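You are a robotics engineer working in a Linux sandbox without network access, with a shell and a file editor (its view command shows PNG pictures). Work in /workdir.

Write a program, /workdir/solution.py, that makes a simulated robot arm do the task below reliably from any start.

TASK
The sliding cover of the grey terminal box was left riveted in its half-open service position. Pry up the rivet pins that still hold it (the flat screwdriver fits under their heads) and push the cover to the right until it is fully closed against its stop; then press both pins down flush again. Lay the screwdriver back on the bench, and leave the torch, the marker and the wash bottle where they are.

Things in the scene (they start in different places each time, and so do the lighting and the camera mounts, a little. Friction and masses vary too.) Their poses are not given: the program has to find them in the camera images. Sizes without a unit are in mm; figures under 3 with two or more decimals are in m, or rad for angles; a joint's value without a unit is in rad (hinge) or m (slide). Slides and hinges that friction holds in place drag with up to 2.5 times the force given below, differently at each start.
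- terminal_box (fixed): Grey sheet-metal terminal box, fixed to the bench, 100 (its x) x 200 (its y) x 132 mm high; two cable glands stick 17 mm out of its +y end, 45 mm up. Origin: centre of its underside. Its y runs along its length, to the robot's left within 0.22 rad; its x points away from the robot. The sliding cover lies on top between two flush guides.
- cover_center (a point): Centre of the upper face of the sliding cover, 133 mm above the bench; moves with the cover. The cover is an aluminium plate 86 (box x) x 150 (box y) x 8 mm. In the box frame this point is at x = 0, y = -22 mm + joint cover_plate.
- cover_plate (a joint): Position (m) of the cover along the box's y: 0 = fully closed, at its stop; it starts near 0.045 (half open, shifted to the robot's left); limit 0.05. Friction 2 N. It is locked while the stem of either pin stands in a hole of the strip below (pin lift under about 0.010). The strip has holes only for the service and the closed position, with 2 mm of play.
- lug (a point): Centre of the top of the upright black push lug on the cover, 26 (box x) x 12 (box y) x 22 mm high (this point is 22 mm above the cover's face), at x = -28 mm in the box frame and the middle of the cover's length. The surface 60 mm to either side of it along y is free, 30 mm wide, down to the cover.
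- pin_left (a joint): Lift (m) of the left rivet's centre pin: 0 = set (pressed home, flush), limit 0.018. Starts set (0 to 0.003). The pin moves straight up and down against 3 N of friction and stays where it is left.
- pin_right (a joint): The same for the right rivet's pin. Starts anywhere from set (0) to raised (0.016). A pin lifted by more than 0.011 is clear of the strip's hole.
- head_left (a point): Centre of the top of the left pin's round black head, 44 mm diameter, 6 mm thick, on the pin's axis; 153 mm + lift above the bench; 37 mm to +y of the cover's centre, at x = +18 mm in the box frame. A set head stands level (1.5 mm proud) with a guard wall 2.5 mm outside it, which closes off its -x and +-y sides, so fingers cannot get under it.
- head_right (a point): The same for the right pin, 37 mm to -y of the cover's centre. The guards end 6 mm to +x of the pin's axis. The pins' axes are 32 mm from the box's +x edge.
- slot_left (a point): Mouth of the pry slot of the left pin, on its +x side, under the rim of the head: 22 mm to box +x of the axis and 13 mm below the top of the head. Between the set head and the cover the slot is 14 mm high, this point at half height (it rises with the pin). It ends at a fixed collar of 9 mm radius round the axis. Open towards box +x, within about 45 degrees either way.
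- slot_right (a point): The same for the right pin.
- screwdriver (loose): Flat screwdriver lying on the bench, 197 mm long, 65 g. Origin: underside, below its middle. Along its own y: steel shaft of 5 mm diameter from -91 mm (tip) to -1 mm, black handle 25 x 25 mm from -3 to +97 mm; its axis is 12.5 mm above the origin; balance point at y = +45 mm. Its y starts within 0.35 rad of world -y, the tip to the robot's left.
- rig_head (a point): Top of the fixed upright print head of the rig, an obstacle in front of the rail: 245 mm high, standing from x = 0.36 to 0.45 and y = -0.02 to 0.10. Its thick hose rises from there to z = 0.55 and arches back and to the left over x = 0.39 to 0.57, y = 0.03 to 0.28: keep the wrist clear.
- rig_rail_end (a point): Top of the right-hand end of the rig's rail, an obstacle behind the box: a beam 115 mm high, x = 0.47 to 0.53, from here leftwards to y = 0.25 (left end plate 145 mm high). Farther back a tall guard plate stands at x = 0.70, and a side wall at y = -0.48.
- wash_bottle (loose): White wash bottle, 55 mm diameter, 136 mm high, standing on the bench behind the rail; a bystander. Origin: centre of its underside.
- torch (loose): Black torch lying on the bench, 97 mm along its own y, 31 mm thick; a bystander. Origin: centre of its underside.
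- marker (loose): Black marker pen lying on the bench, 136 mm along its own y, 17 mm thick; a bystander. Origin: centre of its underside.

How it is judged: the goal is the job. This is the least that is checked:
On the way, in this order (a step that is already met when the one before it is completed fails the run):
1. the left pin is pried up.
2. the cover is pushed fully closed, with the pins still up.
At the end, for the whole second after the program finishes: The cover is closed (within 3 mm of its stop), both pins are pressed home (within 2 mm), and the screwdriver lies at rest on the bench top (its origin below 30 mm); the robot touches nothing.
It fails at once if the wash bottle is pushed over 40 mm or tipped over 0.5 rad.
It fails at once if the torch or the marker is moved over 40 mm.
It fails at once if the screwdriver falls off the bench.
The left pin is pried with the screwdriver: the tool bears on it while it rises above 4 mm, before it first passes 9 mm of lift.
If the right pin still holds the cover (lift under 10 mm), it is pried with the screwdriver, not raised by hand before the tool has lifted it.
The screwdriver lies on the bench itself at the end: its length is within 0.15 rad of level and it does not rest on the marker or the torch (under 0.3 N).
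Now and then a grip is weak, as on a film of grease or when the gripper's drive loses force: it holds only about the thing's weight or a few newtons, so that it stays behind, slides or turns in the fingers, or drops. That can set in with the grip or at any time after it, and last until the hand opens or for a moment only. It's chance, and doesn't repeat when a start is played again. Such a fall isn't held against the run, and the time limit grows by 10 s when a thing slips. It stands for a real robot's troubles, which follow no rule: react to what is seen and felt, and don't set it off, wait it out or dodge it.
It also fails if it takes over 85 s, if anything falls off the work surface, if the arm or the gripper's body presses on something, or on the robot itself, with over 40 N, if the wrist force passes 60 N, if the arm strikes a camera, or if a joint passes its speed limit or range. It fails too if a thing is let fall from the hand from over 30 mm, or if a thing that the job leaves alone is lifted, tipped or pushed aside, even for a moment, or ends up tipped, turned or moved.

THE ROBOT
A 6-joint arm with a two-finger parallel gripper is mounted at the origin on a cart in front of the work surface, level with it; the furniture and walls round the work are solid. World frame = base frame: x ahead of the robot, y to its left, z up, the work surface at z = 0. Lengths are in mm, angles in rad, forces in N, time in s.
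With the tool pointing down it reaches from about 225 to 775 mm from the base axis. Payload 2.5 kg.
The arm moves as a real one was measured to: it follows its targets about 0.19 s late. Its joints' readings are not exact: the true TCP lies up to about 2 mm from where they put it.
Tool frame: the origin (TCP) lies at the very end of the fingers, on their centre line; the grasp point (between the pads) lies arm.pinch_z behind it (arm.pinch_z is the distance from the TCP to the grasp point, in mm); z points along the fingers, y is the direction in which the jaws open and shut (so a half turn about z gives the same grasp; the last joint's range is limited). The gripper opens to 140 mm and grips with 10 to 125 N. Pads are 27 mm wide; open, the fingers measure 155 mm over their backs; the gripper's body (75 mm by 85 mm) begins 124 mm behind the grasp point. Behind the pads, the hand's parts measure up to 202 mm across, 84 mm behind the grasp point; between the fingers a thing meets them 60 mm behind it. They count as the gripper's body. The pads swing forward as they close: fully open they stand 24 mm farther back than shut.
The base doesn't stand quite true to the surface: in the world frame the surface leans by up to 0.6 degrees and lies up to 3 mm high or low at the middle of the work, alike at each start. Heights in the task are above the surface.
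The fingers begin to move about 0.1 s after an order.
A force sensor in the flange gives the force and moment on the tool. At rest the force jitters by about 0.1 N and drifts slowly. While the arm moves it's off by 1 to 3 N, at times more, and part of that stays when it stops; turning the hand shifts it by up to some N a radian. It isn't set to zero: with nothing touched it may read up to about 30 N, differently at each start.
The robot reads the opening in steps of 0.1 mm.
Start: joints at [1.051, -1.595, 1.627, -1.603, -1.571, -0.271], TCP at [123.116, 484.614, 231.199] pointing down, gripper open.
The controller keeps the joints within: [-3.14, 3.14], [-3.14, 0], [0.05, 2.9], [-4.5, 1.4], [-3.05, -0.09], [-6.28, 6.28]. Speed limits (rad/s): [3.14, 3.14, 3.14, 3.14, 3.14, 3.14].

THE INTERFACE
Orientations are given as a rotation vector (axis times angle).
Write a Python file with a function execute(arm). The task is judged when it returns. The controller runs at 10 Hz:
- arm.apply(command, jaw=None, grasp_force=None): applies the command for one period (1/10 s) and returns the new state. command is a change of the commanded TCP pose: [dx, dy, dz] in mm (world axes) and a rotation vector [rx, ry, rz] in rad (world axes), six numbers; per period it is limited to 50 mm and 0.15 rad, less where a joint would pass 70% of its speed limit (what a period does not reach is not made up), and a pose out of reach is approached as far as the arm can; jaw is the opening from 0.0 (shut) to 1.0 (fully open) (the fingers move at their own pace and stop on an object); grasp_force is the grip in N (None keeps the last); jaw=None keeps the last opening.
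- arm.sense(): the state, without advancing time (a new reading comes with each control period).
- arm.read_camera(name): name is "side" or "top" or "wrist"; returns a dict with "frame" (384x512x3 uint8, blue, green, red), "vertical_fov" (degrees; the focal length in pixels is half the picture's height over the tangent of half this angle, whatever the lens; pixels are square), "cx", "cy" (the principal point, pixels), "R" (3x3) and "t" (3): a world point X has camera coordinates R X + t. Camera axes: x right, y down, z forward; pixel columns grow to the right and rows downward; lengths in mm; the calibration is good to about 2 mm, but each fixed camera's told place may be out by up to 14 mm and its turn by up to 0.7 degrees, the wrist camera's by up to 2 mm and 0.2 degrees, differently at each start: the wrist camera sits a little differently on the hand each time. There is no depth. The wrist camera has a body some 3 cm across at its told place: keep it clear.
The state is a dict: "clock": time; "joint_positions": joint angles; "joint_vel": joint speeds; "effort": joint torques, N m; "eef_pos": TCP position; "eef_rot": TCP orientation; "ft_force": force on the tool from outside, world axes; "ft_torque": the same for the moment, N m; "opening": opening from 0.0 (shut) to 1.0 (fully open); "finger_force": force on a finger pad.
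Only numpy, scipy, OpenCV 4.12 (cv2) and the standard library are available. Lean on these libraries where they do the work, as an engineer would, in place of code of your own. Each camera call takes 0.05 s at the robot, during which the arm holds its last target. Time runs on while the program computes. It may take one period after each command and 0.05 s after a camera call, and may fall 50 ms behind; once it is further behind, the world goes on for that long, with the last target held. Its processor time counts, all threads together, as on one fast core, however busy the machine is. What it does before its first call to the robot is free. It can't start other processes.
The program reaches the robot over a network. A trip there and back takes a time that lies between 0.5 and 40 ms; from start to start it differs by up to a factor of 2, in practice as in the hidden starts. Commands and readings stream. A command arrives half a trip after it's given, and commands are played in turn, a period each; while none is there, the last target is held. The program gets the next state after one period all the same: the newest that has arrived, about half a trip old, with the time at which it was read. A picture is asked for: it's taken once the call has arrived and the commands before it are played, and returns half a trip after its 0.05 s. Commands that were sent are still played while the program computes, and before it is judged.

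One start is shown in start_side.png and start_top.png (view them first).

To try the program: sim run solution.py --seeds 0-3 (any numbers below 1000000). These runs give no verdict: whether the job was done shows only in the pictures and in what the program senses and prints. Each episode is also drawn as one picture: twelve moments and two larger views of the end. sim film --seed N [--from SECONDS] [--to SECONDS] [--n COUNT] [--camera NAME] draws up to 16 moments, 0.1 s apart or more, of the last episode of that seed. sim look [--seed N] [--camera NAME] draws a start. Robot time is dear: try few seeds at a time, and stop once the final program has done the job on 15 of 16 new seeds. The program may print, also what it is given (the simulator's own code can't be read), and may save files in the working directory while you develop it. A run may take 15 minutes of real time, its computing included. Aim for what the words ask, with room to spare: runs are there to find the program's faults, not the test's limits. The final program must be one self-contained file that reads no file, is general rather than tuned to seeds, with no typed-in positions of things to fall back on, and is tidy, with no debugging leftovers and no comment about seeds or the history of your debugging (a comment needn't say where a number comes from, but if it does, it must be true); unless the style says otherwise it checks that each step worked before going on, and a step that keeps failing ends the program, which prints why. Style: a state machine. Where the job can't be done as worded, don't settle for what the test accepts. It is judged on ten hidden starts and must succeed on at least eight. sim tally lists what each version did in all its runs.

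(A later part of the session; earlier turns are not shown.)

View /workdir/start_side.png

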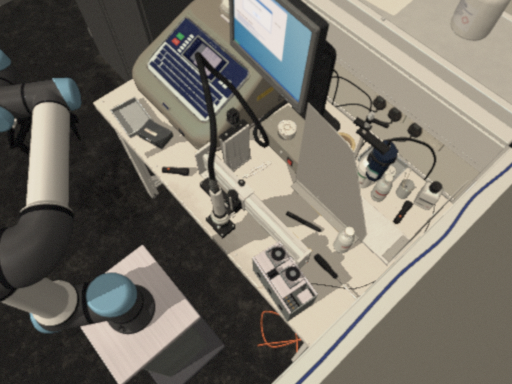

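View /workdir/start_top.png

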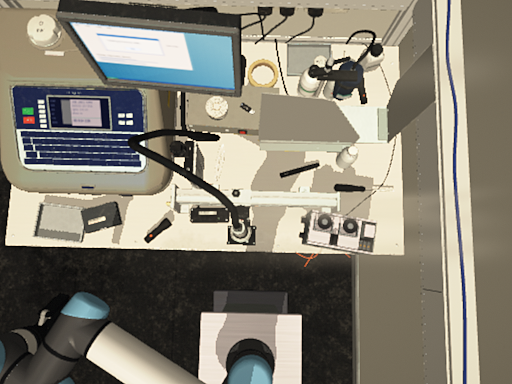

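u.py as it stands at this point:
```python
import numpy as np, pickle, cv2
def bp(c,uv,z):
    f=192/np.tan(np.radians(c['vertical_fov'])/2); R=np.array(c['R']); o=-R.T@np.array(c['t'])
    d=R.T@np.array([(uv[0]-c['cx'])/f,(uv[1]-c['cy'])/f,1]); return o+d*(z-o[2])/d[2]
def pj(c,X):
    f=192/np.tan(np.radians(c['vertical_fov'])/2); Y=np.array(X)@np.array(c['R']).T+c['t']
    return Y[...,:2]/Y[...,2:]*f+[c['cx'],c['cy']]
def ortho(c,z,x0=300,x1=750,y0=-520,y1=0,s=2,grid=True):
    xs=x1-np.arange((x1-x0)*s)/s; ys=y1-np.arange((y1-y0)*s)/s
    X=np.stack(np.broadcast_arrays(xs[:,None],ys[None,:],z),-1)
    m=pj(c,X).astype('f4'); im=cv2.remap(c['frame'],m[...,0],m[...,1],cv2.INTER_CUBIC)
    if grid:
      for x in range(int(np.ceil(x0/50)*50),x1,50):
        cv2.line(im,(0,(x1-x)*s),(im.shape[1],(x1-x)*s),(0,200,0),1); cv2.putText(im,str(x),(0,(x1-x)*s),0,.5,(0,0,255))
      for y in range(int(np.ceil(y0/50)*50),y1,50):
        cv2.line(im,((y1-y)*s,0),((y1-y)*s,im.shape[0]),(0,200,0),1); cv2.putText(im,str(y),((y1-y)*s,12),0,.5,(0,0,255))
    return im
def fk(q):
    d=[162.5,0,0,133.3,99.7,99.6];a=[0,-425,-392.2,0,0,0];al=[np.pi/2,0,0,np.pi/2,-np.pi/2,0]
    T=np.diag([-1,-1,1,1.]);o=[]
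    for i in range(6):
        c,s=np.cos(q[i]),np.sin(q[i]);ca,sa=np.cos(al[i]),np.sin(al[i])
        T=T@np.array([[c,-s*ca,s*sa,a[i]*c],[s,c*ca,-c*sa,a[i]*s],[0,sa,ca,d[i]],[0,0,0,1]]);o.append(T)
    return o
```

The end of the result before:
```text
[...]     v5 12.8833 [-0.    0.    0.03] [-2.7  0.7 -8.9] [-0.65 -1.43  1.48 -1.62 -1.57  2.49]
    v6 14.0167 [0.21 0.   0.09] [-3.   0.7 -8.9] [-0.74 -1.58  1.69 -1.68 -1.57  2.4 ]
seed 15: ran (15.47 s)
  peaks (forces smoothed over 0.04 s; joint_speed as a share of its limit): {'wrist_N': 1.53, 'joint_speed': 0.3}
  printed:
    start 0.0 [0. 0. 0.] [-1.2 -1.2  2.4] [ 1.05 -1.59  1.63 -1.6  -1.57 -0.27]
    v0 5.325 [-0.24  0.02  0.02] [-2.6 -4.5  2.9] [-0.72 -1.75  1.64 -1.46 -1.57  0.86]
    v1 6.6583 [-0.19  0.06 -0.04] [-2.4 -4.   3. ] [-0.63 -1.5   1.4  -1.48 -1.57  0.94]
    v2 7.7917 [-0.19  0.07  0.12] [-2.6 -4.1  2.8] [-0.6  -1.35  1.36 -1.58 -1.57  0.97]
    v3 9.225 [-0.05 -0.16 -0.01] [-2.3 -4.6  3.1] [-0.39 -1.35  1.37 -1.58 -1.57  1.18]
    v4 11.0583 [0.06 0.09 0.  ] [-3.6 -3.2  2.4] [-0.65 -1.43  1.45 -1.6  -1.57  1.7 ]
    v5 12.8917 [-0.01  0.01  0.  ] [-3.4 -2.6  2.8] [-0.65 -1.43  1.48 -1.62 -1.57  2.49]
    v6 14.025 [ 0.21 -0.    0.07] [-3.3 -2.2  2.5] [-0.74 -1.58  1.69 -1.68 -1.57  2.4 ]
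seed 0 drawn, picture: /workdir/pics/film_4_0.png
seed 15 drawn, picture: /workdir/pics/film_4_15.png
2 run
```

```bash
cd /workdir; python3 -c "
from u import *
r=[]
for k in (0,1):
  ims,log=pickle.load(open('d/a%d.pkl'%k,'rb'))
  w=[c['frame'] for t,n,c,s in ims if n=='wrist']+[ims[7][2]['frame']]
  r+=[cv2.hconcat(w[:4]),cv2.hconcat(w[4:])]
cv2.imwrite('z.png',cv2.vconcat(r))"
```

View /workdir/z.png

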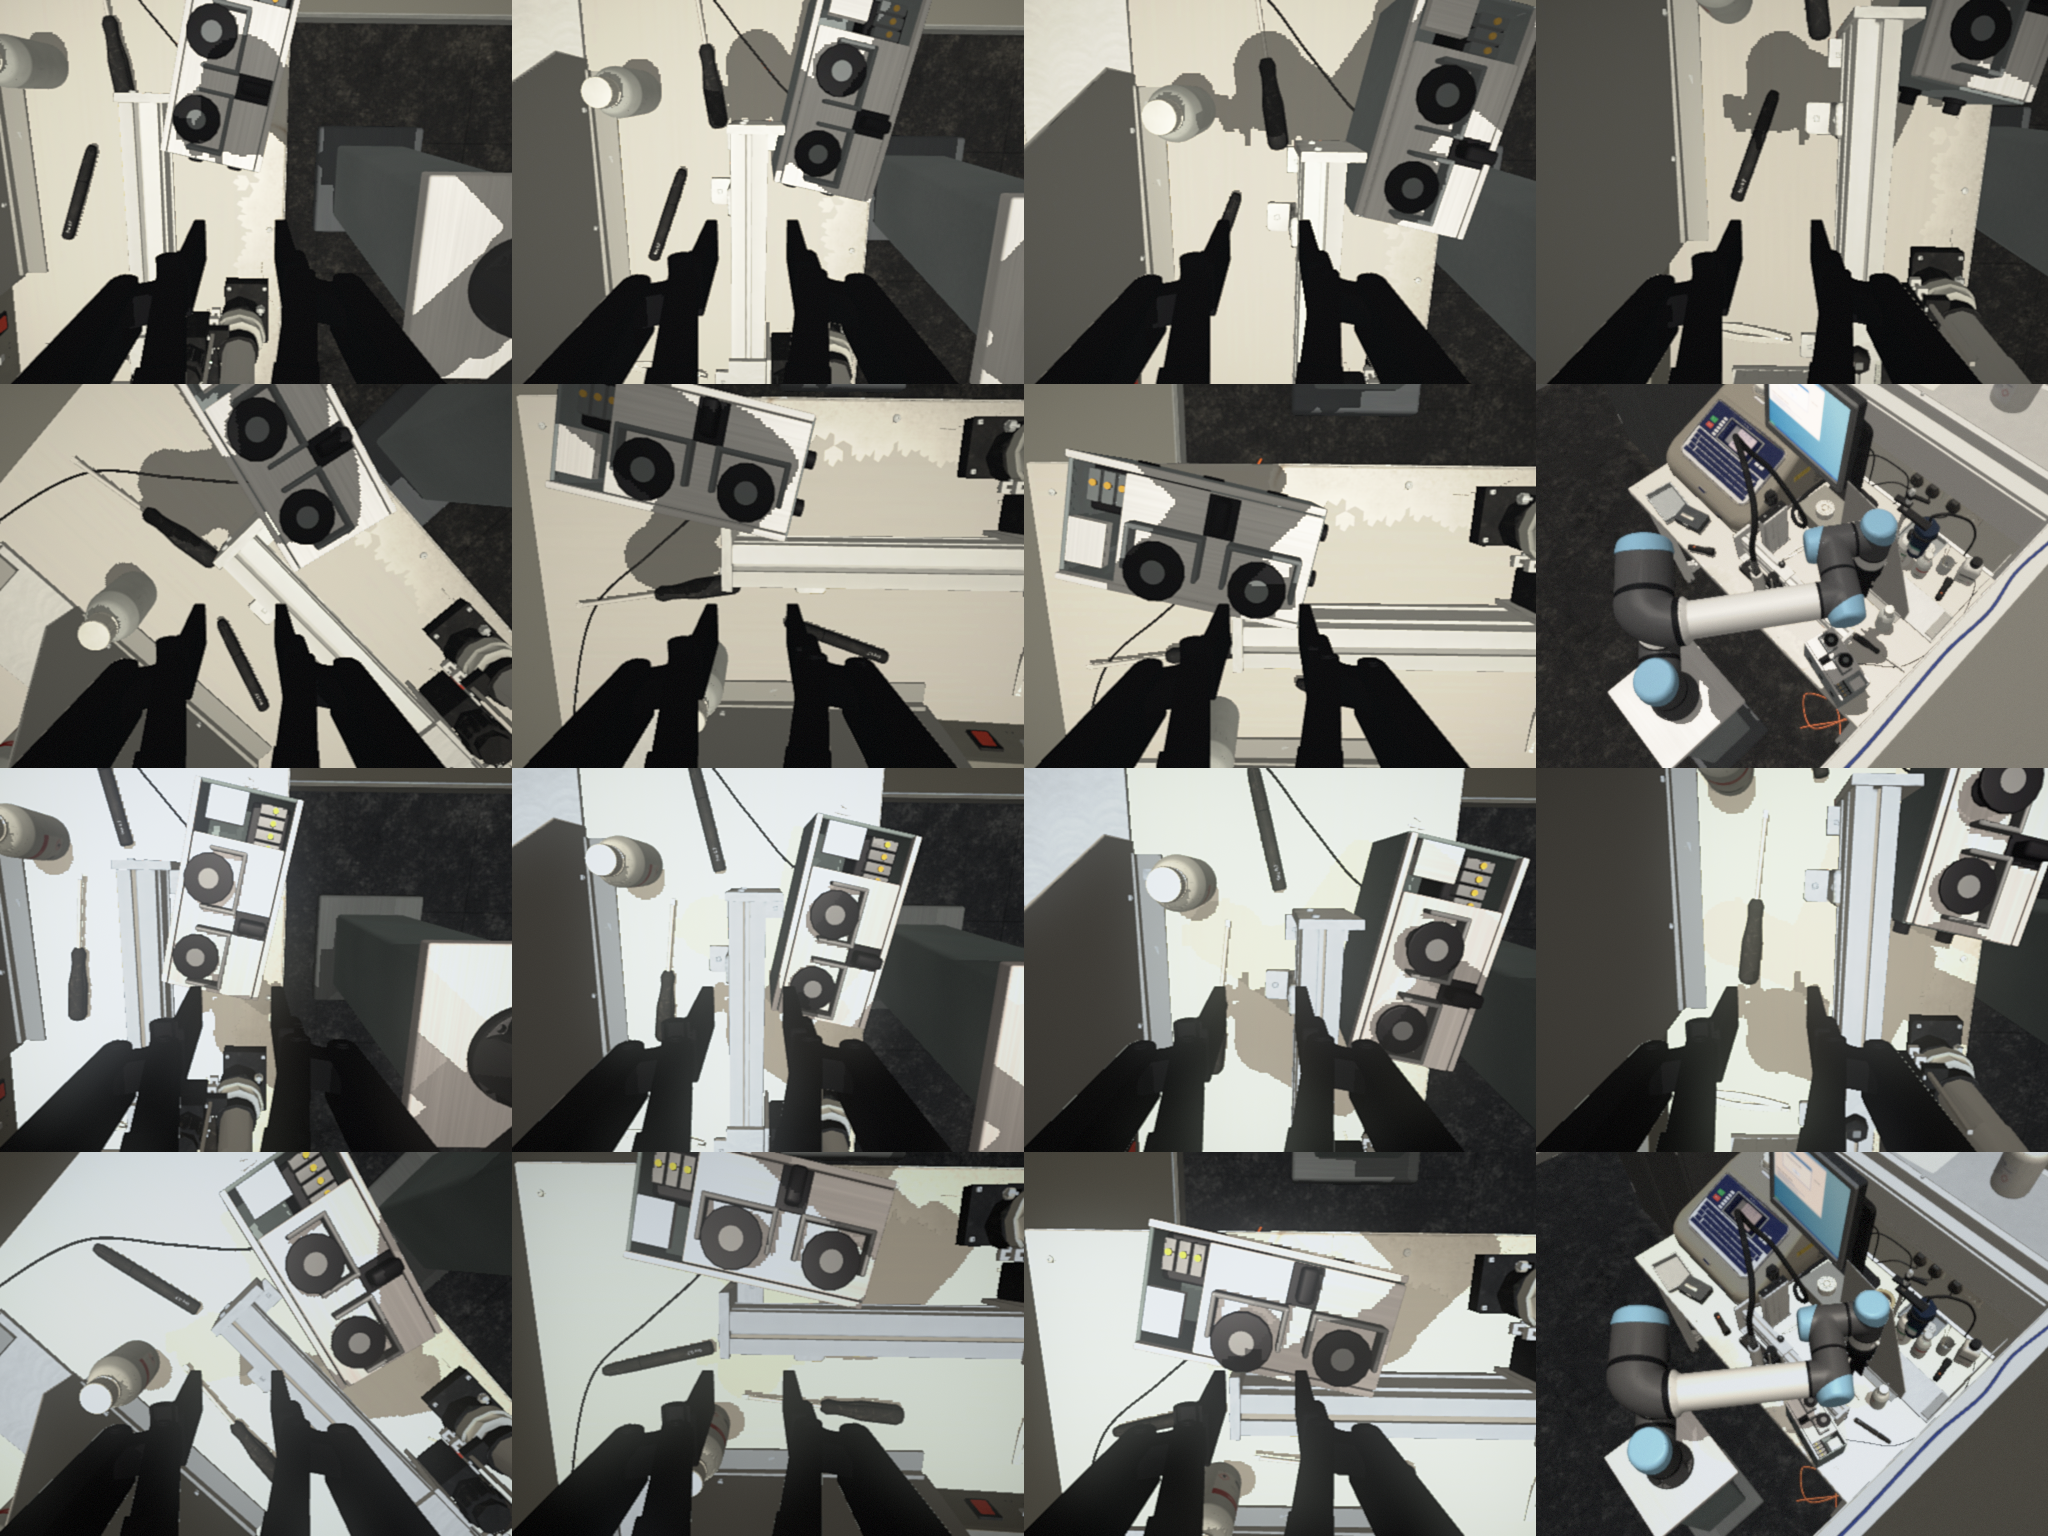

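```bash
cd /workdir; python3 -c "
from u import *
r=[]
for k in (0,1):
  ims,log=pickle.load(open('d/a%d.pkl'%k,'rb'))
  w=[c for t,n,c,s in ims if n=='wrist']
  g=lambda im:(255*(im/255.)**.6).astype('u1')
  r.append(cv2.hconcat([g(ortho(w[5],153,340,500,-400,-100,3,False)),g(ortho(w[4 if k==0 else 3],12.5,*((500,660,-500,-200) if k==0 else (540,700,-300,0)),3,False))]))
cv2.imwrite('z.png',cv2.vconcat(r))"
```

View /workdir/z.png

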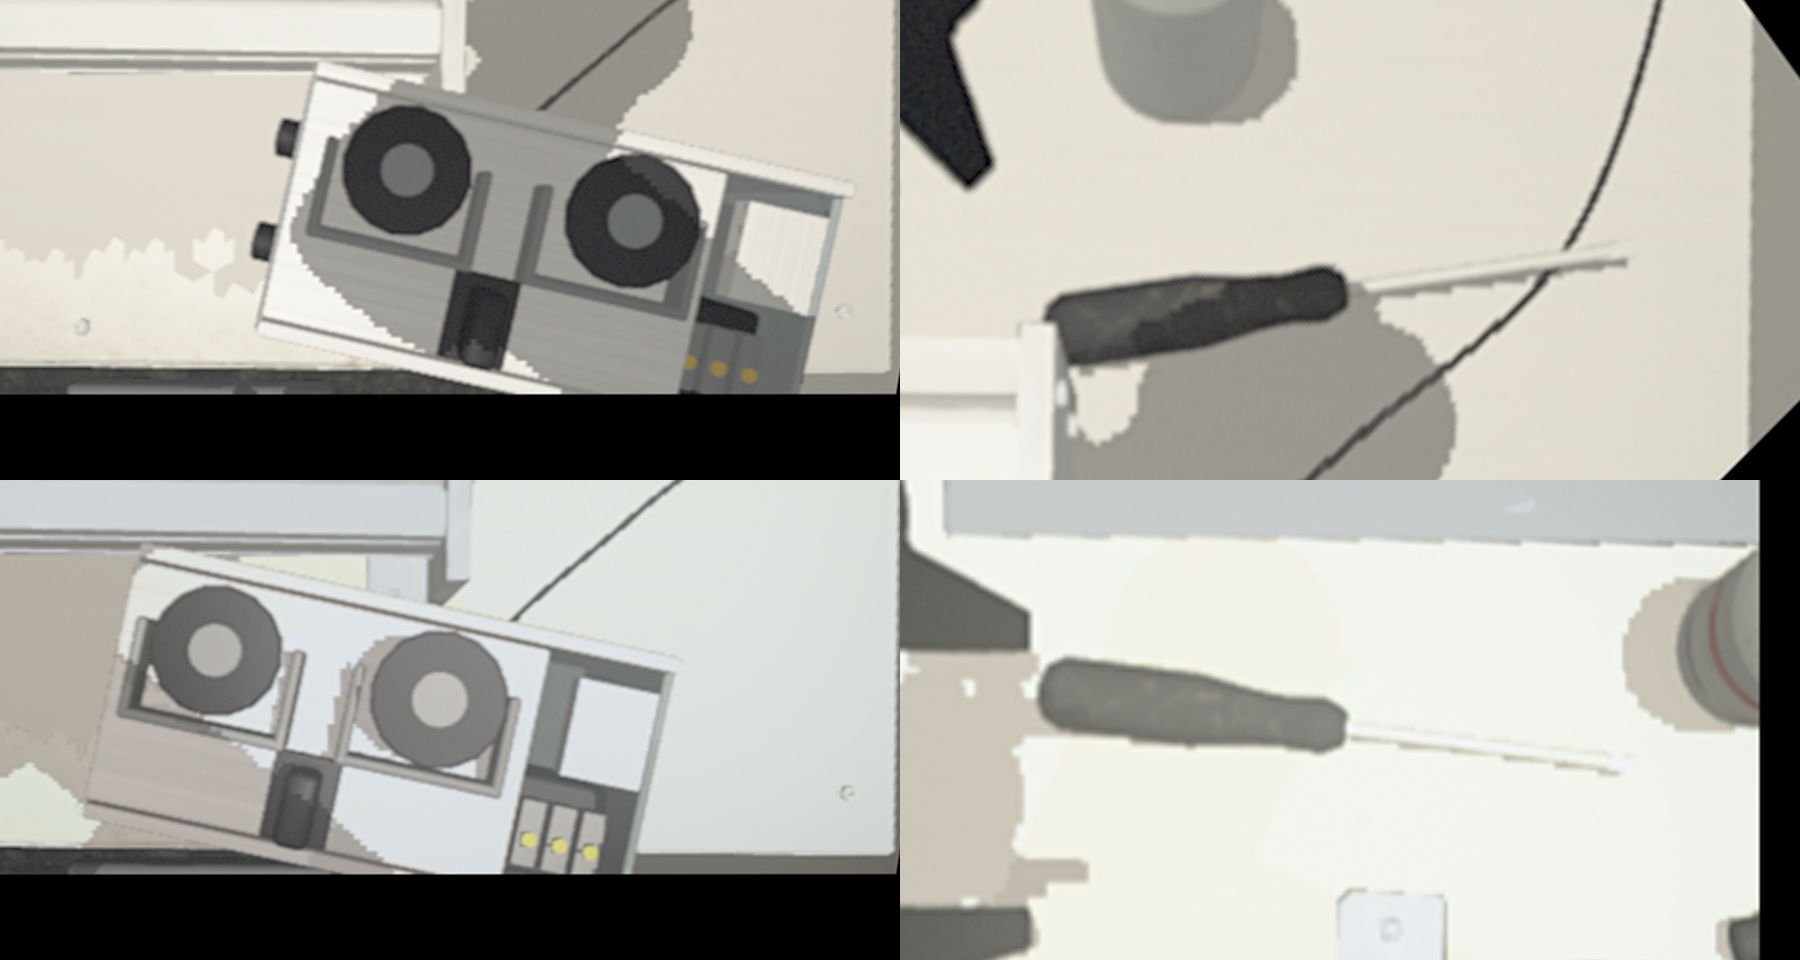

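```bash
cd /workdir; cat > v1.py <<'E'
from u import *
from scipy.optimize import least_squares
from scipy.ndimage import map_coordinates
def lg(c): return np.log(cv2.cvtColor(c['frame'],cv2.COLOR_BGR2GRAY).astype('f4')+8)
def rect(c,z,x0,x1,y0,y1,s):
    X=np.stack(np.broadcast_arrays(np.arange(x0,x1,s)[:,None],np.arange(y0,y1,s)[None,:],z),-1)
    m=pj(c,X).astype('f4'); return cv2.remap(lg(c),m[...,0],m[...,1],cv2.INTER_LINEAR,borderMode=cv2.BORDER_REPLICATE),X
def rings(c,z,rs,n,s=1.5):
    im,X=rect(c,z,300,720,-450,0,s); im=cv2.GaussianBlur(im,(0,0),.8)
    g0,g1=np.gradient(im); m=np.hypot(g0,g1)+.03; g0/=m; g1/=m
    a=np.arange(-18,19)*s; A,B=np.meshgrid(a,a,indexing='ij'); r=np.hypot(A,B)+1e-6
    w=0
    for rad,sg in rs:
        k=np.exp(-.5*((r-rad)/1.)**2); w=w+sg*k/k.sum()/len(rs)
    sc=cv2.filter2D(g0,-1,(w*A/r).astype('f4'))+cv2.filter2D(g1,-1,(w*B/r).astype('f4'))
    o=[]
    for i in range(n):
        j=np.unravel_index(sc.argmax(),sc.shape); o.append((X[j],sc[j])); sc[np.linalg.norm(X-X[j],axis=-1)<25]=-1
    return o
def edges(c,P,rad,sg):
    th=np.linspace(0,2*np.pi,48,endpoint=False); d=np.c_[np.cos(th),np.sin(th),0*th]; t=np.arange(-3.5,3.51,.25)
    uv=pj(c,P+d[:,None]*(rad+t)[None,:,None]); im=cv2.GaussianBlur(np.exp(lg(c)),(0,0),.6)
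    v=map_coordinates(im,[uv[...,1],uv[...,0]],order=1,mode='nearest'); g=np.maximum(sg*np.gradient(v,axis=1),0)**3
    tt=(g*t).sum(1)/(g.sum(1)+1e-9)
    return pj(c,P+d*(rad+tt)[:,None])
if __name__=='__main__':
  for k in (0,1):
    ims,log=pickle.load(open('d/a%d.pkl'%k,'rb'))
    obs={}
    for t,n,c,s in ims:
        if n=='side':continue
        o=rings(c,158,[(9,-1),(22,1)],3); print(t,n,[(p[:2],round(float(s),2)) for p,s in o], [(p[:2],round(float(s),2)) for p,s in rings(c,136,[(14,-1)],2)])
        if n=='wrist' and o[1][1]>.35:
            for j,(p,s) in enumerate(sorted(o[:2],key=lambda a:-a[0][1])):
                e=edges(c,p,9,-1); e2=edges(c,p,22,1); obs.setdefault(j,[]).append((c,e,e2))
    def res(x,usek):
        r=[]
        for j in obs:
            for c,e,e2 in obs[j]:
              for ee,rad in ((e,x[6]),(e2,x[7])):
                f=192/np.tan(np.radians(c['vertical_fov'])/2); q=(ee-[c['cx'],c['cy']])/f; q=q*(1+usek*x[8]*(q**2).sum(1))[:,None]
                R=np.array(c['R']);o=-R.T@c['t'];d=np.c_[q,np.ones(len(q))]@R; W=o+d*((x[3*j+2]-o[2])/d[:,2])[:,None]
                r.append(np.linalg.norm(W[:,:2]-x[3*j:3*j+2],axis=1)-rad)
        return np.concatenate(r)
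    x0=np.r_[bp(obs[0][0][0],obs[0][0][1].mean(0),158),bp(obs[1][0][0],obs[1][0][1].mean(0),158),9,22,0]
    for u in (0,1):
        f=least_squares(res,x0,args=(u,),loss='cauchy',f_scale=.3); print(f.x.round(3),f.cost,np.linalg.norm(f.x[:2]-f.x[3:5]))
E
python3 v1.py
```

```text
start top [(array([ 430.5, -310.5]), 0.91), (array([ 447., -237.]), 0.91), (array([ 375., -351.]), 0.57)] [(array([ 447. , -238.5]), 0.77), (array([ 432. , -313.5]), 0.72)]
v0 wrist [(array([ 426., -309.]), 0.9), (array([ 441., -237.]), 0.87), (array([397.5, -67.5]), 0.42)] [(array([408., -21.]), 0.59), (array([ 402., -348.]), 0.58)]
v1 wrist [(array([ 424.5, -307.5]), 0.89), (array([ 442.5, -235.5]), 0.89), (array([ 606., -291.]), 0.44)] [(array([ 648. , -289.5]), 0.83), (array([ 604.5, -108. ]), 0.61)]
v2 wrist [(array([ 423. , -307.5]), 0.89), (array([ 442.5, -234. ]), 0.88), (array([ 616.5, -300. ]), 0.43)] [(array([ 648. , -289.5]), 0.79), (array([477., -60.]), 0.68)]
v3 wrist [(array([ 441., -234.]), 0.84), (array([ 478.5, -178.5]), 0.41), (array([ 627. , -259.5]), 0.4)] [(array([679.5, -34.5]), 0.6), (array([ 403.5, -193.5]), 0.55)]
v4 wrist [(array([ 426. , -307.5]), 0.9), (array([ 442.5, -235.5]), 0.88), (array([417., -84.]), 0.45)] [(array([ 649.5, -289.5]), 0.88), (array([493.5, -16.5]), 0.63)]
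v5 wrist [(array([ 426. , -310.5]), 0.89), (array([ 444. , -235.5]), 0.89), (array([ 462., -213.]), 0.45)] [(array([ 417. , -367.5]), 0.65), (array([ 421.5, -264. ]), 0.54)]
v6 wrist [(array([ 429. , -310.5]), 0.92), (array([ 442.5, -235.5]), 0.86), (array([ 372. , -343.5]), 0.5)] [(array([ 591. , -151.5]), 0.61), (array([ 474. , -289.5]), 0.56)]
[ 442.729 -235.453  160.166  426.501 -306.934  168.238    8.544   21.429
    0.   ] 159.97184255836518 73.30015887674055
[ 4.42559e+02 -2.35554e+02  1.60722e+02  4.26044e+02 -3.07418e+02
  1.69714e+02  8.58900e+00  2.15050e+01  4.00000e-02] 155.38213666703442 73.73646322986424
start top [(array([ 442.5, -165. ]), 0.82), (array([ 429., -240.]), 0.82), (array([ 373.5, -285. ]), 0.5)] [(array([ 642. , -280.5]), 0.54), (array([ 351., -165.]), 0.52)]
v0 wrist [(array([ 444. , -172.5]), 0.84), (array([ 430.5, -244.5]), 0.84), (array([ 378. , -295.5]), 0.49)] [(array([409.5, -21. ]), 0.58), (array([ 646.5, -216. ]), 0.56)]
v1 wrist [(array([ 427.5, -241.5]), 0.82), (array([ 445.5, -171. ]), 0.74), (array([421.5,  -6. ]), 0.53)] [(array([ 645., -291.]), 0.81), (array([415.5, -22.5]), 0.75)]
v2 wrist [(array([ 424.5, -240. ]), 0.78), (array([ 444. , -169.5]), 0.75), (array([ 396., -291.]), 0.36)] [(array([ 645. , -289.5]), 0.76), (array([481.5, -57. ]), 0.73)]
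v3 wrist [(array([ 444. , -169.5]), 0.83), (array([ 421.5, -243. ]), 0.51), (array([ 625.5, -256.5]), 0.42)] [(array([ 468., -150.]), 0.6), (array([ 394.5, -172.5]), 0.56)]
v4 wrist [(array([ 427.5, -243. ]), 0.84), (array([ 444. , -172.5]), 0.83), (array([ 598.5, -288. ]), 0.44)] [(array([ 645. , -292.5]), 0.87), (array([ 633., -255.]), 0.62)]
v5 wrist [(array([ 444. , -172.5]), 0.81), (array([ 427.5, -246. ]), 0.77), (array([412.5, -69. ]), 0.42)] [(array([ 388.5, -223.5]), 0.55), (array([ 418.5, -309. ]), 0.53)]
v6 wrist [(array([ 442.5, -174. ]), 0.82), (array([ 430.5, -247.5]), 0.79), (array([ 373.5, -291. ]), 0.54)] [(array([ 372., -291.]), 0.6), (array([ 595.5, -276. ]), 0.59)]
[ 444.409 -171.845  158.314  428.734 -244.145  171.072    8.618   22.195
    0.   ] 128.40791251556047 73.97968653699402
[ 4.44380e+02 -1.71906e+02  1.58557e+02  4.28726e+02 -2.44226e+02
  1.71716e+02  8.61200e+00  2.21950e+01  5.00000e-03] 128.19844141058033 73.99481444944828
```

```bash
cd /workdir; cat > v2.py <<'E'
from v1 import *
for k,i,guess in ((0,2,(560,-290)),(1,3,(620,-80)),(1,0,(620,-80))):
    ims,log=pickle.load(open('d/a%d.pkl'%k,'rb'))
    c=[c for t,n,c,s in ims if n=='wrist'][i]
    im,X=rect(c,16,guess[0]-40,guess[0]+40,guess[1]-75,guess[1]+75,.25); im=np.exp(im)
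    m=(im<(75 if k==0 else 150)).astype('u1'); m=cv2.morphologyEx(m,cv2.MORPH_OPEN,np.ones((13,13)))
    n,l,st,ce=cv2.connectedComponentsWithStats(m); j=l[160,300] or 1+st[1:,4].argmax()
    P=X[l==j][:,:2]; mu=P.mean(0); u,s,vt=np.linalg.svd(P-mu,full_matrices=False); a=vt[0]*np.sign(vt[0][1]); t=(P-mu)@a; t-=t.min()
    print(mu,a,t.max(),[(int(b)-3,round(((t>=b-.5)&(t<b+.5)).sum()/32,1)) for b in np.r_[1,3,5,8,12,np.arange(18,92,5),94,97,99]])
E
python3 v2.py | sed 's/np.float64//g'
```

```text
[ 554.20944565 -294.71170034] [-0.1494125   0.98877495] 100.60122019357364 [(-2, (5.7)), (0, (7.0)), (2, (7.9)), (5, (8.9)), (9, (9.1)), (15, (8.4)), (20, (8.4)), (25, (8.7)), (30, (9.2)), (35, (10.0)), (40, (10.9)), (45, (11.8)), (50, (12.1)), (55, (12.1)), (60, (12.1)), (65, (12.0)), (70, (12.1)), (75, (11.8)), (80, (11.7)), (85, (11.6)), (91, (11.2)), (94, (9.6)), (96, (7.6))]
[623.61292421 -94.24441061] [0.12141464 0.99260188] 102.7577532104375 [(-2, (5.9)), (0, (7.2)), (2, (8.1)), (5, (9.2)), (9, (8.9)), (15, (8.7)), (20, (8.6)), (25, (8.9)), (30, (9.6)), (35, (10.2)), (40, (11.0)), (45, (11.8)), (50, (12.1)), (55, (12.3)), (60, (12.5)), (65, (12.7)), (70, (12.1)), (75, (12.3)), (80, (12.4)), (85, (12.7)), (91, (12.4)), (94, (11.0)), (96, (9.8))]
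[624.67035952 -97.35769687] [0.14072399 0.99004887] 105.70670950634016 [(-2, (2.5)), (0, (7.0)), (2, (8.3)), (5, (9.8)), (9, (10.4)), (15, (9.9)), (20, (9.3)), (25, (10.2)), (30, (10.5)), (35, (11.2)), (40, (12.1)), (45, (13.2)), (50, (13.9)), (55, (13.9)), (60, (13.6)), (65, (13.7)), (70, (14.0)), (75, (14.0)), (80, (13.6)), (85, (13.9)), (91, (13.7)), (94, (12.8)), (96, (11.9))]
```

```bash
cd /workdir; python3 -c "
from u import *
r=[]
for k in (0,1):
  ims,log=pickle.load(open('d/a%d.pkl'%k,'rb'))
  w=[c for t,n,c,s in ims if n=='wrist']
  r.append(cv2.hconcat([ortho(w[i],119,440,700,-340,-180,3) for i in (0,1,2,4)]))
cv2.imwrite('z.png',cv2.vconcat(r))"
```

View /workdir/z.png

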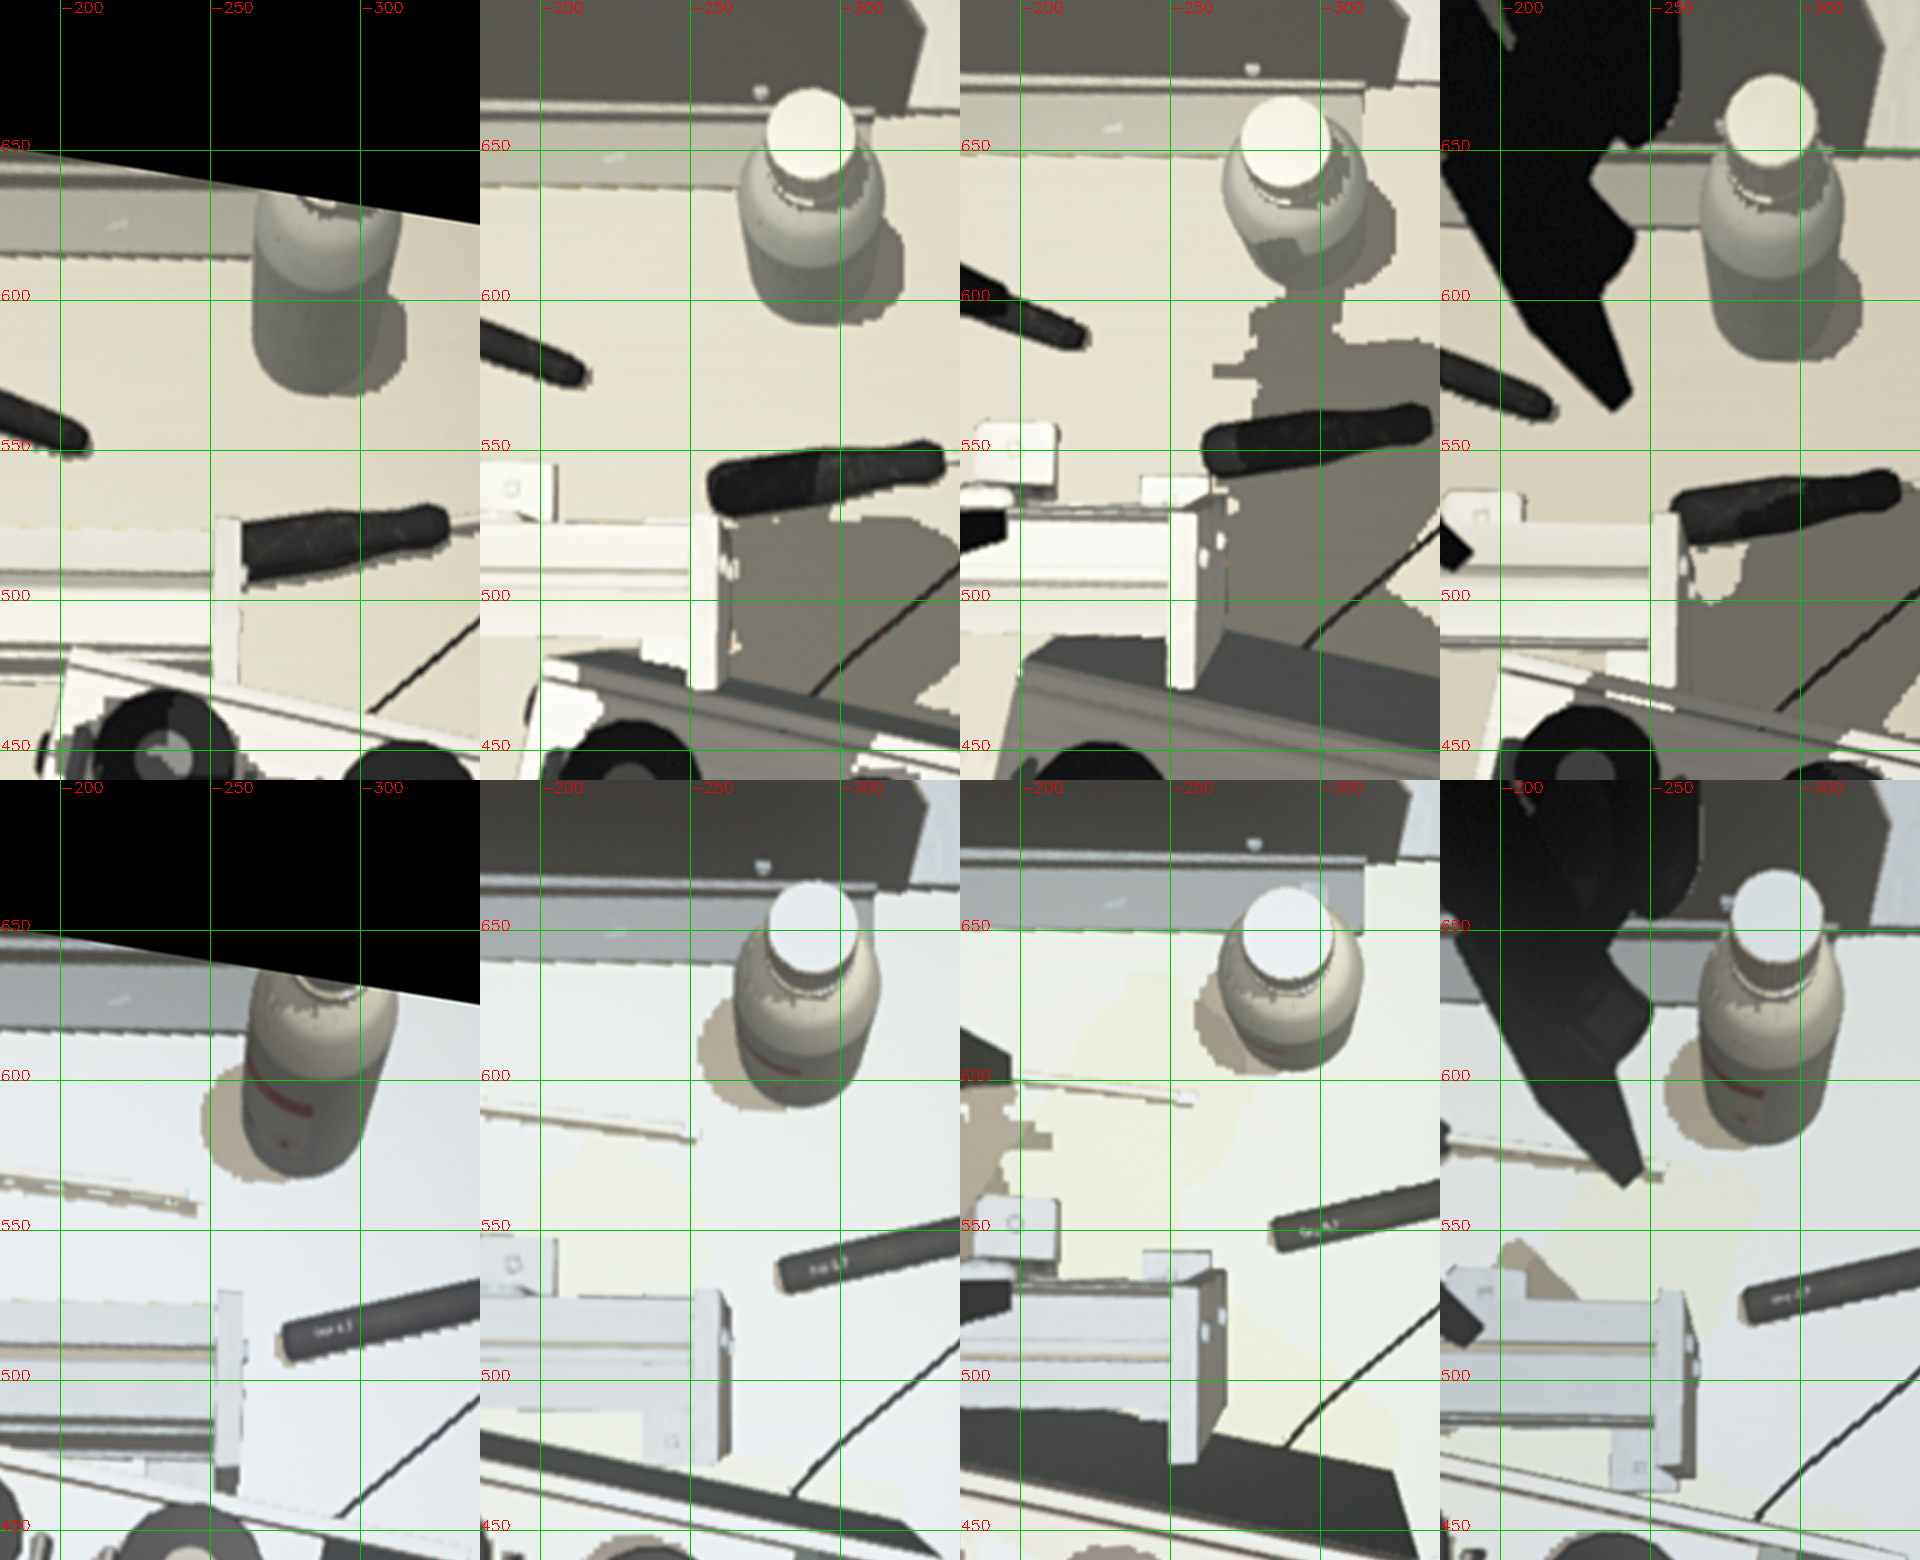

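```bash
cd /workdir; cat > a_vision.py <<'E'
"""Pry up the two rivet pins, close the terminal box's cover and press the pins home.

Units are mm, rad, N and s.  A hand pose is [x, y, z, yaw, pitch, roll]: the TCP, and the Euler
angles of a frame whose x points to the wrist camera's side and whose z points up the fingers.
The screwdriver is held with its tip on the camera's side.
"""
import itertools
from dataclasses import dataclass

import cv2
import numpy as np
from scipy.ndimage import map_coordinates, uniform_filter1d
from scipy.optimize import least_squares
from scipy.spatial.transform import Rotation

UP = np.array([0.0, 0.0, 1.0])

# The terminal box.
HEAD_RADIUS, HEAD_SPOT_RADIUS = 22.0, 8.7     # black head and the grey spot in its middle
HEAD_SPACING = 74.0
HEAD_TOP = 153.0                              # of a set pin, above the bench
HEAD_OVER_COVER = 20.0
SLOT_HEIGHT = 14.0
COLLAR_RADIUS = 9.0
LUG_X, LUG_HALF_THICKNESS = -46.0, 6.0        # x is counted from the pins' axes
COVER_TRAVEL = 45.0

# The screwdriver; "station" is the distance from its tip along its axis.
HANDLE_RADIUS = 12.5
BALANCE_STATION = 136.0
TOOL_LENGTH = 188.0
PROFILE_STATIONS = np.array([96.0, 101, 108, 116, 126, 136, 143, 179])
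PROFILE_RADII = np.array([8.8, 9.0, 8.5, 8.8, 10.0, 11.8, 12.3, 12.0])

# Obstacles.
BOTTLE_RADIUS, BOTTLE_HEIGHT, CAP_RADIUS = 27.5, 136.0, 14.5
RAIL_X, RAIL_HEIGHT, RAIL_LEFT_END = (470.0, 530.0), 115.0, 250.0
GUARD_PLATE_X, WALL_Y = 700.0, -480.0
WORK_AREA = (330.0, GUARD_PLATE_X, WALL_Y, 20.0)   # right of the print head: x0, x1, y0, y1


def unit(v):
    return v / np.linalg.norm(v, axis=-1, keepdims=True)


def heading(yaw, pitch=0.0):
    """Unit vector with the given yaw that dips by the given pitch."""
    return np.array([np.cos(yaw) * np.cos(pitch), np.sin(yaw) * np.cos(pitch), -np.sin(pitch)])


# ---------------------------------------------------------------------------------- vision

@dataclass
class Outline:
    """Points on an expected edge, the directions to its brighter side, and its tangents."""
    points: np.ndarray
    normals: np.ndarray
    tangents: np.ndarray


class View:
    """One picture with its calibration."""

    def __init__(self, shot):
        self.grey = cv2.cvtColor(shot["frame"], cv2.COLOR_BGR2GRAY).astype(np.float32) + 8.0
        self.smooth = cv2.GaussianBlur(self.grey, (0, 0), 0.6)
        self.R, self.t = np.asarray(shot["R"]), np.asarray(shot["t"])
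        self.eye = -self.R.T @ self.t
        self.focal = self.grey.shape[0] / 2 / np.tan(np.radians(shot["vertical_fov"]) / 2)
        self.centre = np.array([shot["cx"], shot["cy"]])

    def project(self, points):
        local = points @ self.R.T + self.t
        return self.focal * local[..., :2] / local[..., 2:] + self.centre

    def slopes(self, grid):
        """Gradient of log brightness over a level grid, saturated so that shadows matter little."""
        pixels = self.project(grid).astype(np.float32)
        flat = cv2.remap(np.log(self.grey), pixels, None, cv2.INTER_LINEAR,
                         borderMode=cv2.BORDER_REPLICATE)
        gx, gy = np.gradient(cv2.GaussianBlur(flat, (0, 0), 0.8))
        size = np.hypot(gx, gy) + 0.03
        return gx / size, gy / size

    def edges(self, outline, reach):
        """Edge points found within reach of an outline, and which of them are distinct."""
        offsets = np.linspace(-reach, reach, 33)
        pixels = self.project(outline.points[:, None] + outline.normals[:, None] * offsets[:, None])
        values = map_coordinates(self.smooth, [pixels[..., 1], pixels[..., 0]], order=1, mode="nearest")
        rise = np.maximum(np.gradient(values, axis=1), 0)
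        peak = np.gradient(np.log(values), offsets, axis=1)
        near = np.abs(offsets - offsets[peak.argmax(axis=1), None]) < 2.0
        weights = rise ** 2 * near + 1e-9
        shift = weights @ offsets / weights.sum(axis=1)
        inside = ((pixels > 0) & (pixels < np.array(self.grey.shape[::-1]) - 1)).all(axis=(1, 2))
        return outline.points + outline.normals * shift[:, None], inside & (peak.max(axis=1) > 0.06)


def level_grid(area, z, step):
    x, y = np.meshgrid(np.arange(area[0], area[1], step), np.arange(area[2], area[3], step), indexing="ij")
    return np.dstack([x, y, np.full_like(x, z)])


def match_outline(slopes, outline, step):
    """How well an outline about the origin fits at each grid cell, from -1 to 1."""
    cells = np.rint(outline.points[:, :2] / step).astype(int)
    half = np.abs(cells).max(axis=0)
    score = 0.0
    for slope, normal in zip(slopes, outline.normals.T):
        kernel = np.zeros(2 * half + 1, np.float32)
        np.add.at(kernel, tuple((cells + half).T), normal / len(cells))
        score = score + cv2.filter2D(slope, -1, kernel, borderType=cv2.BORDER_CONSTANT)
    return score


def peaks(score, grid, count, spacing):
    """Grid indices of the highest scores that lie a given distance apart."""
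    score, found = score.copy(), []
    for _ in range(count):
        found.append(np.unravel_index(score.argmax(), score.shape))
        score[np.linalg.norm(grid - grid[found[-1]], axis=-1) < spacing] = -np.inf
    return found


def fit_outline(views, model, guess, spread, reaches=(5.0, 3.0)):
    """Fit model(parameters, view) to the pictures' edges, each parameter loosely tied to its guess.

    Returns the parameters and, for each view, the share of the outline that lies on an edge."""
    params = guess = np.asarray(guess, float)
    for reach in reaches:
        planes = []
        for view in views:
            outline = model(params, view)
            found, distinct = view.edges(outline, reach)
            planes.append((unit(np.cross(found - view.eye, outline.tangents)), distinct))

        def misses(p):
            return [np.sum((model(p, view).points - view.eye) * normal, axis=1) * distinct
                    for view, (normal, distinct) in zip(views, planes)]

        params = least_squares(lambda p: np.concatenate(misses(p) + [(p - guess) / spread]), params,
                               loss="soft_l1", f_scale=0.4, x_scale=spread, max_nfev=6).x
    support = [np.mean(distinct & (np.abs(miss) < 1.6)) for miss, (_, distinct) in zip(misses(params), planes)]
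    return params, np.array(support)


def circles(centre, *rings):
    """Outline of level circles, each given as (radius, +1 if brighter outside else -1)."""
    angle = np.linspace(0, 2 * np.pi, 48, endpoint=False)
    out = np.c_[np.cos(angle), np.sin(angle), np.zeros_like(angle)]
    return Outline(np.vstack([centre + radius * out for radius, _ in rings]),
                   np.vstack([sign * out for _, sign in rings]),
                   np.vstack([out[:, [1, 0, 2]] * [-1, 1, 0]] * len(rings)))


def head_outline(centre, _view=None):
    return circles(centre, (HEAD_SPOT_RADIUS, -1), (HEAD_RADIUS, 1))


def spot_outline(centre, _view=None):
    return circles(centre, (HEAD_SPOT_RADIUS, -1))


def cap_outline(centre, _view=None):
    return circles(centre, (CAP_RADIUS, -1))


@dataclass
class Tool:
    """Pose of the screwdriver: its balance point and the direction to its tip."""
    centre: np.ndarray
    yaw: float
    pitch: float

    @property
    def axis(self):
        return heading(self.yaw, self.pitch)

    def at(self, station):
        return self.centre + np.multiply.outer(BALANCE_STATION - station, self.axis)


def handle_outline(params, view=None):
    """Silhouette of the handle for [x, y, z, yaw, pitch]; from straight above if there is no view."""
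    tool = Tool(params[:3], *params[3:])
    sight = unit(tool.centre - view.eye) if view else -UP
    side = unit(np.cross(tool.axis, sight))
    ahead = np.cross(sight, side)
    flank = np.linspace(PROFILE_STATIONS[0], PROFILE_STATIONS[-1], 18)
    radii = np.interp(flank, PROFILE_STATIONS, PROFILE_RADII)[:, None]
    arc = np.linspace(-1.1, 1.1, 9)[:, None]
    front, rear = (sign * np.cos(arc) * ahead + np.sin(arc) * side for sign in (1, -1))
    points = np.vstack([tool.at(flank) + radii * side, tool.at(flank) - radii * side,
                        tool.at(flank[0]) + radii[0] * front, tool.at(flank[-1] - 1.5) + radii[-1] * rear])
    normals = np.vstack([np.tile(side, (len(flank), 1)), np.tile(-side, (len(flank), 1)), front, rear])
    return Outline(points, normals, np.cross(normals, sight))


def spot_heads(view, step=1.5):
    """Rough places of the left and the right head in one picture, or None."""
    grid = level_grid((WORK_AREA[0], RAIL_X[1], *WORK_AREA[2:]), HEAD_TOP + 9, step)
    score = match_outline(view.slopes(grid), head_outline(np.zeros(3)), step)
    best = peaks(score, grid, 4, HEAD_RADIUS)
    pairs = [(score[a] + score[b], grid[a], grid[b]) for a, b in itertools.permutations(best, 2)
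             if grid[a][1] - grid[b][1] > 0.8 * HEAD_SPACING and min(score[a], score[b]) > 0.45
             and abs(np.linalg.norm(grid[a] - grid[b]) - HEAD_SPACING) < 10]
    return np.array(max(pairs, key=lambda pair: pair[0])[1:]) if pairs else None


def measure_heads(views):
    """Centres of the tops of the left and the right head, from views some way apart, or None."""
    sightings = [(view, heads) for view in views if (heads := spot_heads(view)) is not None]
    if len(sightings) < 2:
        return None
    views, centres = [view for view, _ in sightings], []
    for pin in range(2):
        rays = [unit(heads[pin] - view.eye) for view, heads in sightings]
        across = [np.eye(3) - np.outer(ray, ray) for ray in rays]
        crossing = np.linalg.solve(sum(across), sum(a @ view.eye for a, view in zip(across, views)))
        centre, support = fit_outline(views, spot_outline, crossing, np.full(3, 30.0), (4.0, 2.5))
        if np.sort(support)[-2] < 0.5:
            return None
        centres.append(centre)
    return np.array(centres) if abs(np.linalg.norm((centres[0] - centres[1])[:2]) - HEAD_SPACING) < 3 else None


def find_bottle(views, bench, step=1.5):
    """Centre of the wash bottle's white cap, or None."""
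    grid = level_grid((RAIL_X[1], *WORK_AREA[1:]), bench + BOTTLE_HEIGHT, step)
    scores = [match_outline(view.slopes(grid), cap_outline(np.zeros(3)), step) for view in views]
    score = np.mean(np.sort(scores, axis=0)[-2:], axis=0)
    best, = peaks(score, grid, 1, step)
    return grid[best] if score[best] > 0.5 else None


def find_rail_end(views, bench):
    """y of the rail's right-hand end: the straight edge across the rail that all views share."""
    grid = level_grid((RAIL_X[0] + 12, RAIL_X[1] - 4, *WORK_AREA[2:]), bench + RAIL_HEIGHT, 1.0)
    edge = [np.percentile(np.abs(view.slopes(grid)[1]), 20, axis=0) for view in views]
    return grid[0, np.prod(uniform_filter1d(edge, 3, axis=1), axis=0).argmax(), 1]


def spot_tools(view, z, count, step=2.0):
    """The likeliest level poses of the screwdriver at height z in one picture, best first."""
    grid = level_grid(WORK_AREA, z, step)
    slopes = view.slopes(grid)
    yaws = np.linspace(-np.pi, np.pi, 60, endpoint=False)
    scores = np.array([match_outline(slopes, handle_outline(np.array([0, 0, 0, yaw, 0])), step) for yaw in yaws])
    return [(Tool(grid[i], yaws[scores[:, i[0], i[1]].argmax()], 0.0), scores[:, i[0], i[1]].max())
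            for i in peaks(scores.max(axis=0), grid, count, 30.0)]
E
cat > t1.py <<'E'
from a_vision import *
import pickle,time
np.set_printoptions(precision=2,suppress=True)
for k in (0,1):
    ims,log=pickle.load(open('d/a%d.pkl'%k,'rb'))
    top=View(ims[0][2]); w=[View(c) for t,n,c,s in ims if n=='wrist']
    t=time.time(); print(spot_heads(top),time.time()-t)
    for pr in ((0,1),(0,2),(1,2),(5,6),(2,4)):
        t=time.time(); print(pr,measure_heads([w[i] for i in pr]).ravel(),round(time.time()-t,2), find_bottle([w[i] for i in pr],4),find_rail_end([w[i] for i in pr],4))
    for v in [top]+w[:5]:
        t=time.time(); c=spot_tools(v,16,3); print(round(time.time()-t,2))
        for tl,s in c:
            t=time.time(); p,su=fit_outline([v],handle_outline,np.r_[tl.centre,tl.yaw,0],np.array([30,30,.01,1,1e-4]))
            print('   ',tl.centre,round(tl.yaw,2),round(s,2),p,su,round(time.time()-t,2))
E
OMP_NUM_THREADS=1 python3 t1.py
```

```text
[[ 445.5 -235.5  162. ]
 [ 430.5 -310.5  162. ]] 0.028238296508789062
(0, 1) [ 441.73 -235.69  158.46  425.25 -307.88  166.12] 0.09 None -259.0
(0, 2) [ 441.8  -235.48  158.65  425.29 -307.6   166.23] 0.1 None -259.0
(1, 2) [ 442.02 -234.85  158.7   425.5  -306.92  166.17] 0.1 [ 647.  -289.5  140. ] -259.0
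(5, 6) [ 443.31 -235.82  157.78  426.83 -308.04  166.14] 0.1 None -417.0
(2, 4) [ 442.81 -235.13  160.5   426.45 -306.74  168.15] 0.1 [ 647.  -289.5  140. ] -259.0
0.7
    [ 560. -302.   16.] -1.47 0.88 [ 557.98 -302.07   16.     -1.42    0.  ] [0.56] 0.05
    [ 618. -148.   16.] -1.88 0.82 [ 618.63 -147.08   16.     -1.94    0.  ] [0.43] 0.04
    [ 628. -116.   16.] 1.26 0.79 [ 627.23 -115.5    16.      1.17   -0.  ] [0.44] 0.04
0.58
    [ 626. -114.   16.] 1.15 0.8 [ 627.12 -115.37   16.      1.24    0.  ] [0.65] 0.04
    [ 556. -314.   16.] -1.47 0.78 [ 556.26 -314.48   16.     -1.42    0.  ] [0.63] 0.04
    [ 612. -152.   16.] -1.88 0.78 [ 613.52 -151.34   16.     -1.96   -0.  ] [0.52] 0.05
0.63
    [ 554. -300.   16.] -1.47 0.92 [ 554.75 -300.65   16.     -1.43    0.  ] [1.] 0.04
    [ 626. -114.   16.] 1.26 0.73 [ 625.55 -113.37   16.      1.17    0.  ] [0.61] 0.04
    [ 614. -150.   16.] -1.88 0.72 [ 615.96 -150.16   16.     -1.98   -0.  ] [0.48] 0.04
0.63
    [ 554. -300.   16.] -1.47 0.91 [ 554.99 -299.71   16.     -1.42   -0.  ] [1.] 0.04
    [ 612. -154.   16.] -1.88 0.72 [ 614.45 -149.85   16.     -1.94    0.  ] [0.56] 0.04
    [ 512. -116.   16.] -1.47 0.63 [ 510.11 -113.17   16.     -1.44    0.  ] [0.61] 0.04
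0.61
    [ 614. -146.   16.] -1.88 0.73 [ 613.95 -145.84   16.     -1.93    0.  ] [0.31] 0.04
    [ 626. -114.   16.] -1.88 0.71 [ 624.08 -117.69   16.     -1.93    0.  ] [0.43] 0.04
    [ 552. -294.   16.] 1.68 0.7 [ 555.29 -293.22   16.      1.76   -0.  ] [0.19] 0.03
0.68
    [ 556. -302.   16.] -1.47 0.91 [ 555.69 -300.9    16.     -1.43    0.  ] [0.91] 0.04
    [ 628. -114.   16.] 1.15 0.76 [ 629.39 -114.91   16.      1.26   -0.  ] [0.61] 0.04
    [ 614. -150.   16.] -1.88 0.74 [ 615.66 -150.26   16.     -1.98    0.  ] [0.54] 0.05
[[ 442.5 -165.   162. ]
 [ 429.  -240.   162. ]] 0.021879911422729492
(0, 1) [ 444.69 -171.43  158.9   429.03 -243.93  172.29] 0.09 None -262.0
(0, 2) [ 444.74 -171.43  159.55  429.1  -243.74  172.65] 0.09 None -260.0
(1, 2) [ 445.05 -170.73  159.67  429.36 -242.97  172.65] 0.09 [ 642.5 -289.5  140. ] -259.0
(5, 6) [ 443.29 -172.77  157.84  427.56 -245.43  171.83] 0.09 None -419.0
(2, 4) [ 444.61 -171.    158.6   428.95 -243.51  171.94] 0.08 [ 644. -291.  140.] -260.0
0.65
    [618. -94.  16.] -1.68 0.91 [618.9  -92.8   16.    -1.68   0.  ] [0.63] 0.05
    [ 564. -356.   16.] -1.36 0.75 [ 562.23 -351.19   16.     -1.35    0.  ] [0.46] 0.04
    [ 554. -316.   16.] 1.78 0.75 [ 556.97 -318.81   16.      1.87   -0.  ] [0.56] 0.04
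0.63
    [ 624. -102.   16.] -1.68 0.87 [ 624.38 -102.96   16.     -1.7     0.  ] [0.98] 0.04
    [ 554. -326.   16.] 1.78 0.78 [ 556.09 -326.14   16.      1.84   -0.  ] [0.57] 0.04
    [ 558. -418.   16.] -1.68 0.74 [ 558.   -418.     16.     -1.68    0.  ] [0.] 0.01
0.57
    [ 556. -324.   16.] 1.78 0.72 [ 558.   -325.37   16.      1.84    0.  ] [0.61] 0.05
    [ 626. -102.   16.] -1.78 0.7 [ 624.44 -101.46   16.     -1.7     0.  ] [0.8] 0.04
    [ 564. -360.   16.] -1.36 0.67 [ 562.81 -359.76   16.     -1.33   -0.  ] [0.33] 0.05
0.55
    [ 558. -326.   16.] 1.78 0.71 [ 556.96 -324.83   16.      1.8    -0.  ] [0.46] 0.03
    [ 566. -362.   16.] -1.36 0.67 [ 562.96 -359.05   16.     -1.3    -0.  ] [0.46] 0.02
    [ 460. -140.   16.] 1.47 0.67 [ 459.57 -143.58   16.      1.54   -0.  ] [0.44] 0.02
0.43
    [ 622. -100.   16.] -1.68 0.91 [ 622.86 -100.51   16.     -1.69    0.  ] [1.] 0.02
    [ 548. -328.   16.] -1.57 0.77 [ 566.87 -324.06   16.     -1.07   -0.  ] [0.15] 0.02
    [ 450. -156.   16.] 1.57 0.7 [ 449.63 -158.03   16.      1.52    0.  ] [0.63] 0.02
0.41
    [ 564. -364.   16.] -1.36 0.77 [ 564.16 -363.44   16.     -1.33   -0.  ] [0.37] 0.02
    [ 556. -328.   16.] 1.78 0.75 [ 556.69 -326.85   16.      1.82    0.  ] [0.52] 0.03
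    [ 624. -104.   16.] -1.68 0.63 [ 624.73 -103.5    16.     -1.7     0.  ] [0.78] 0.02
```

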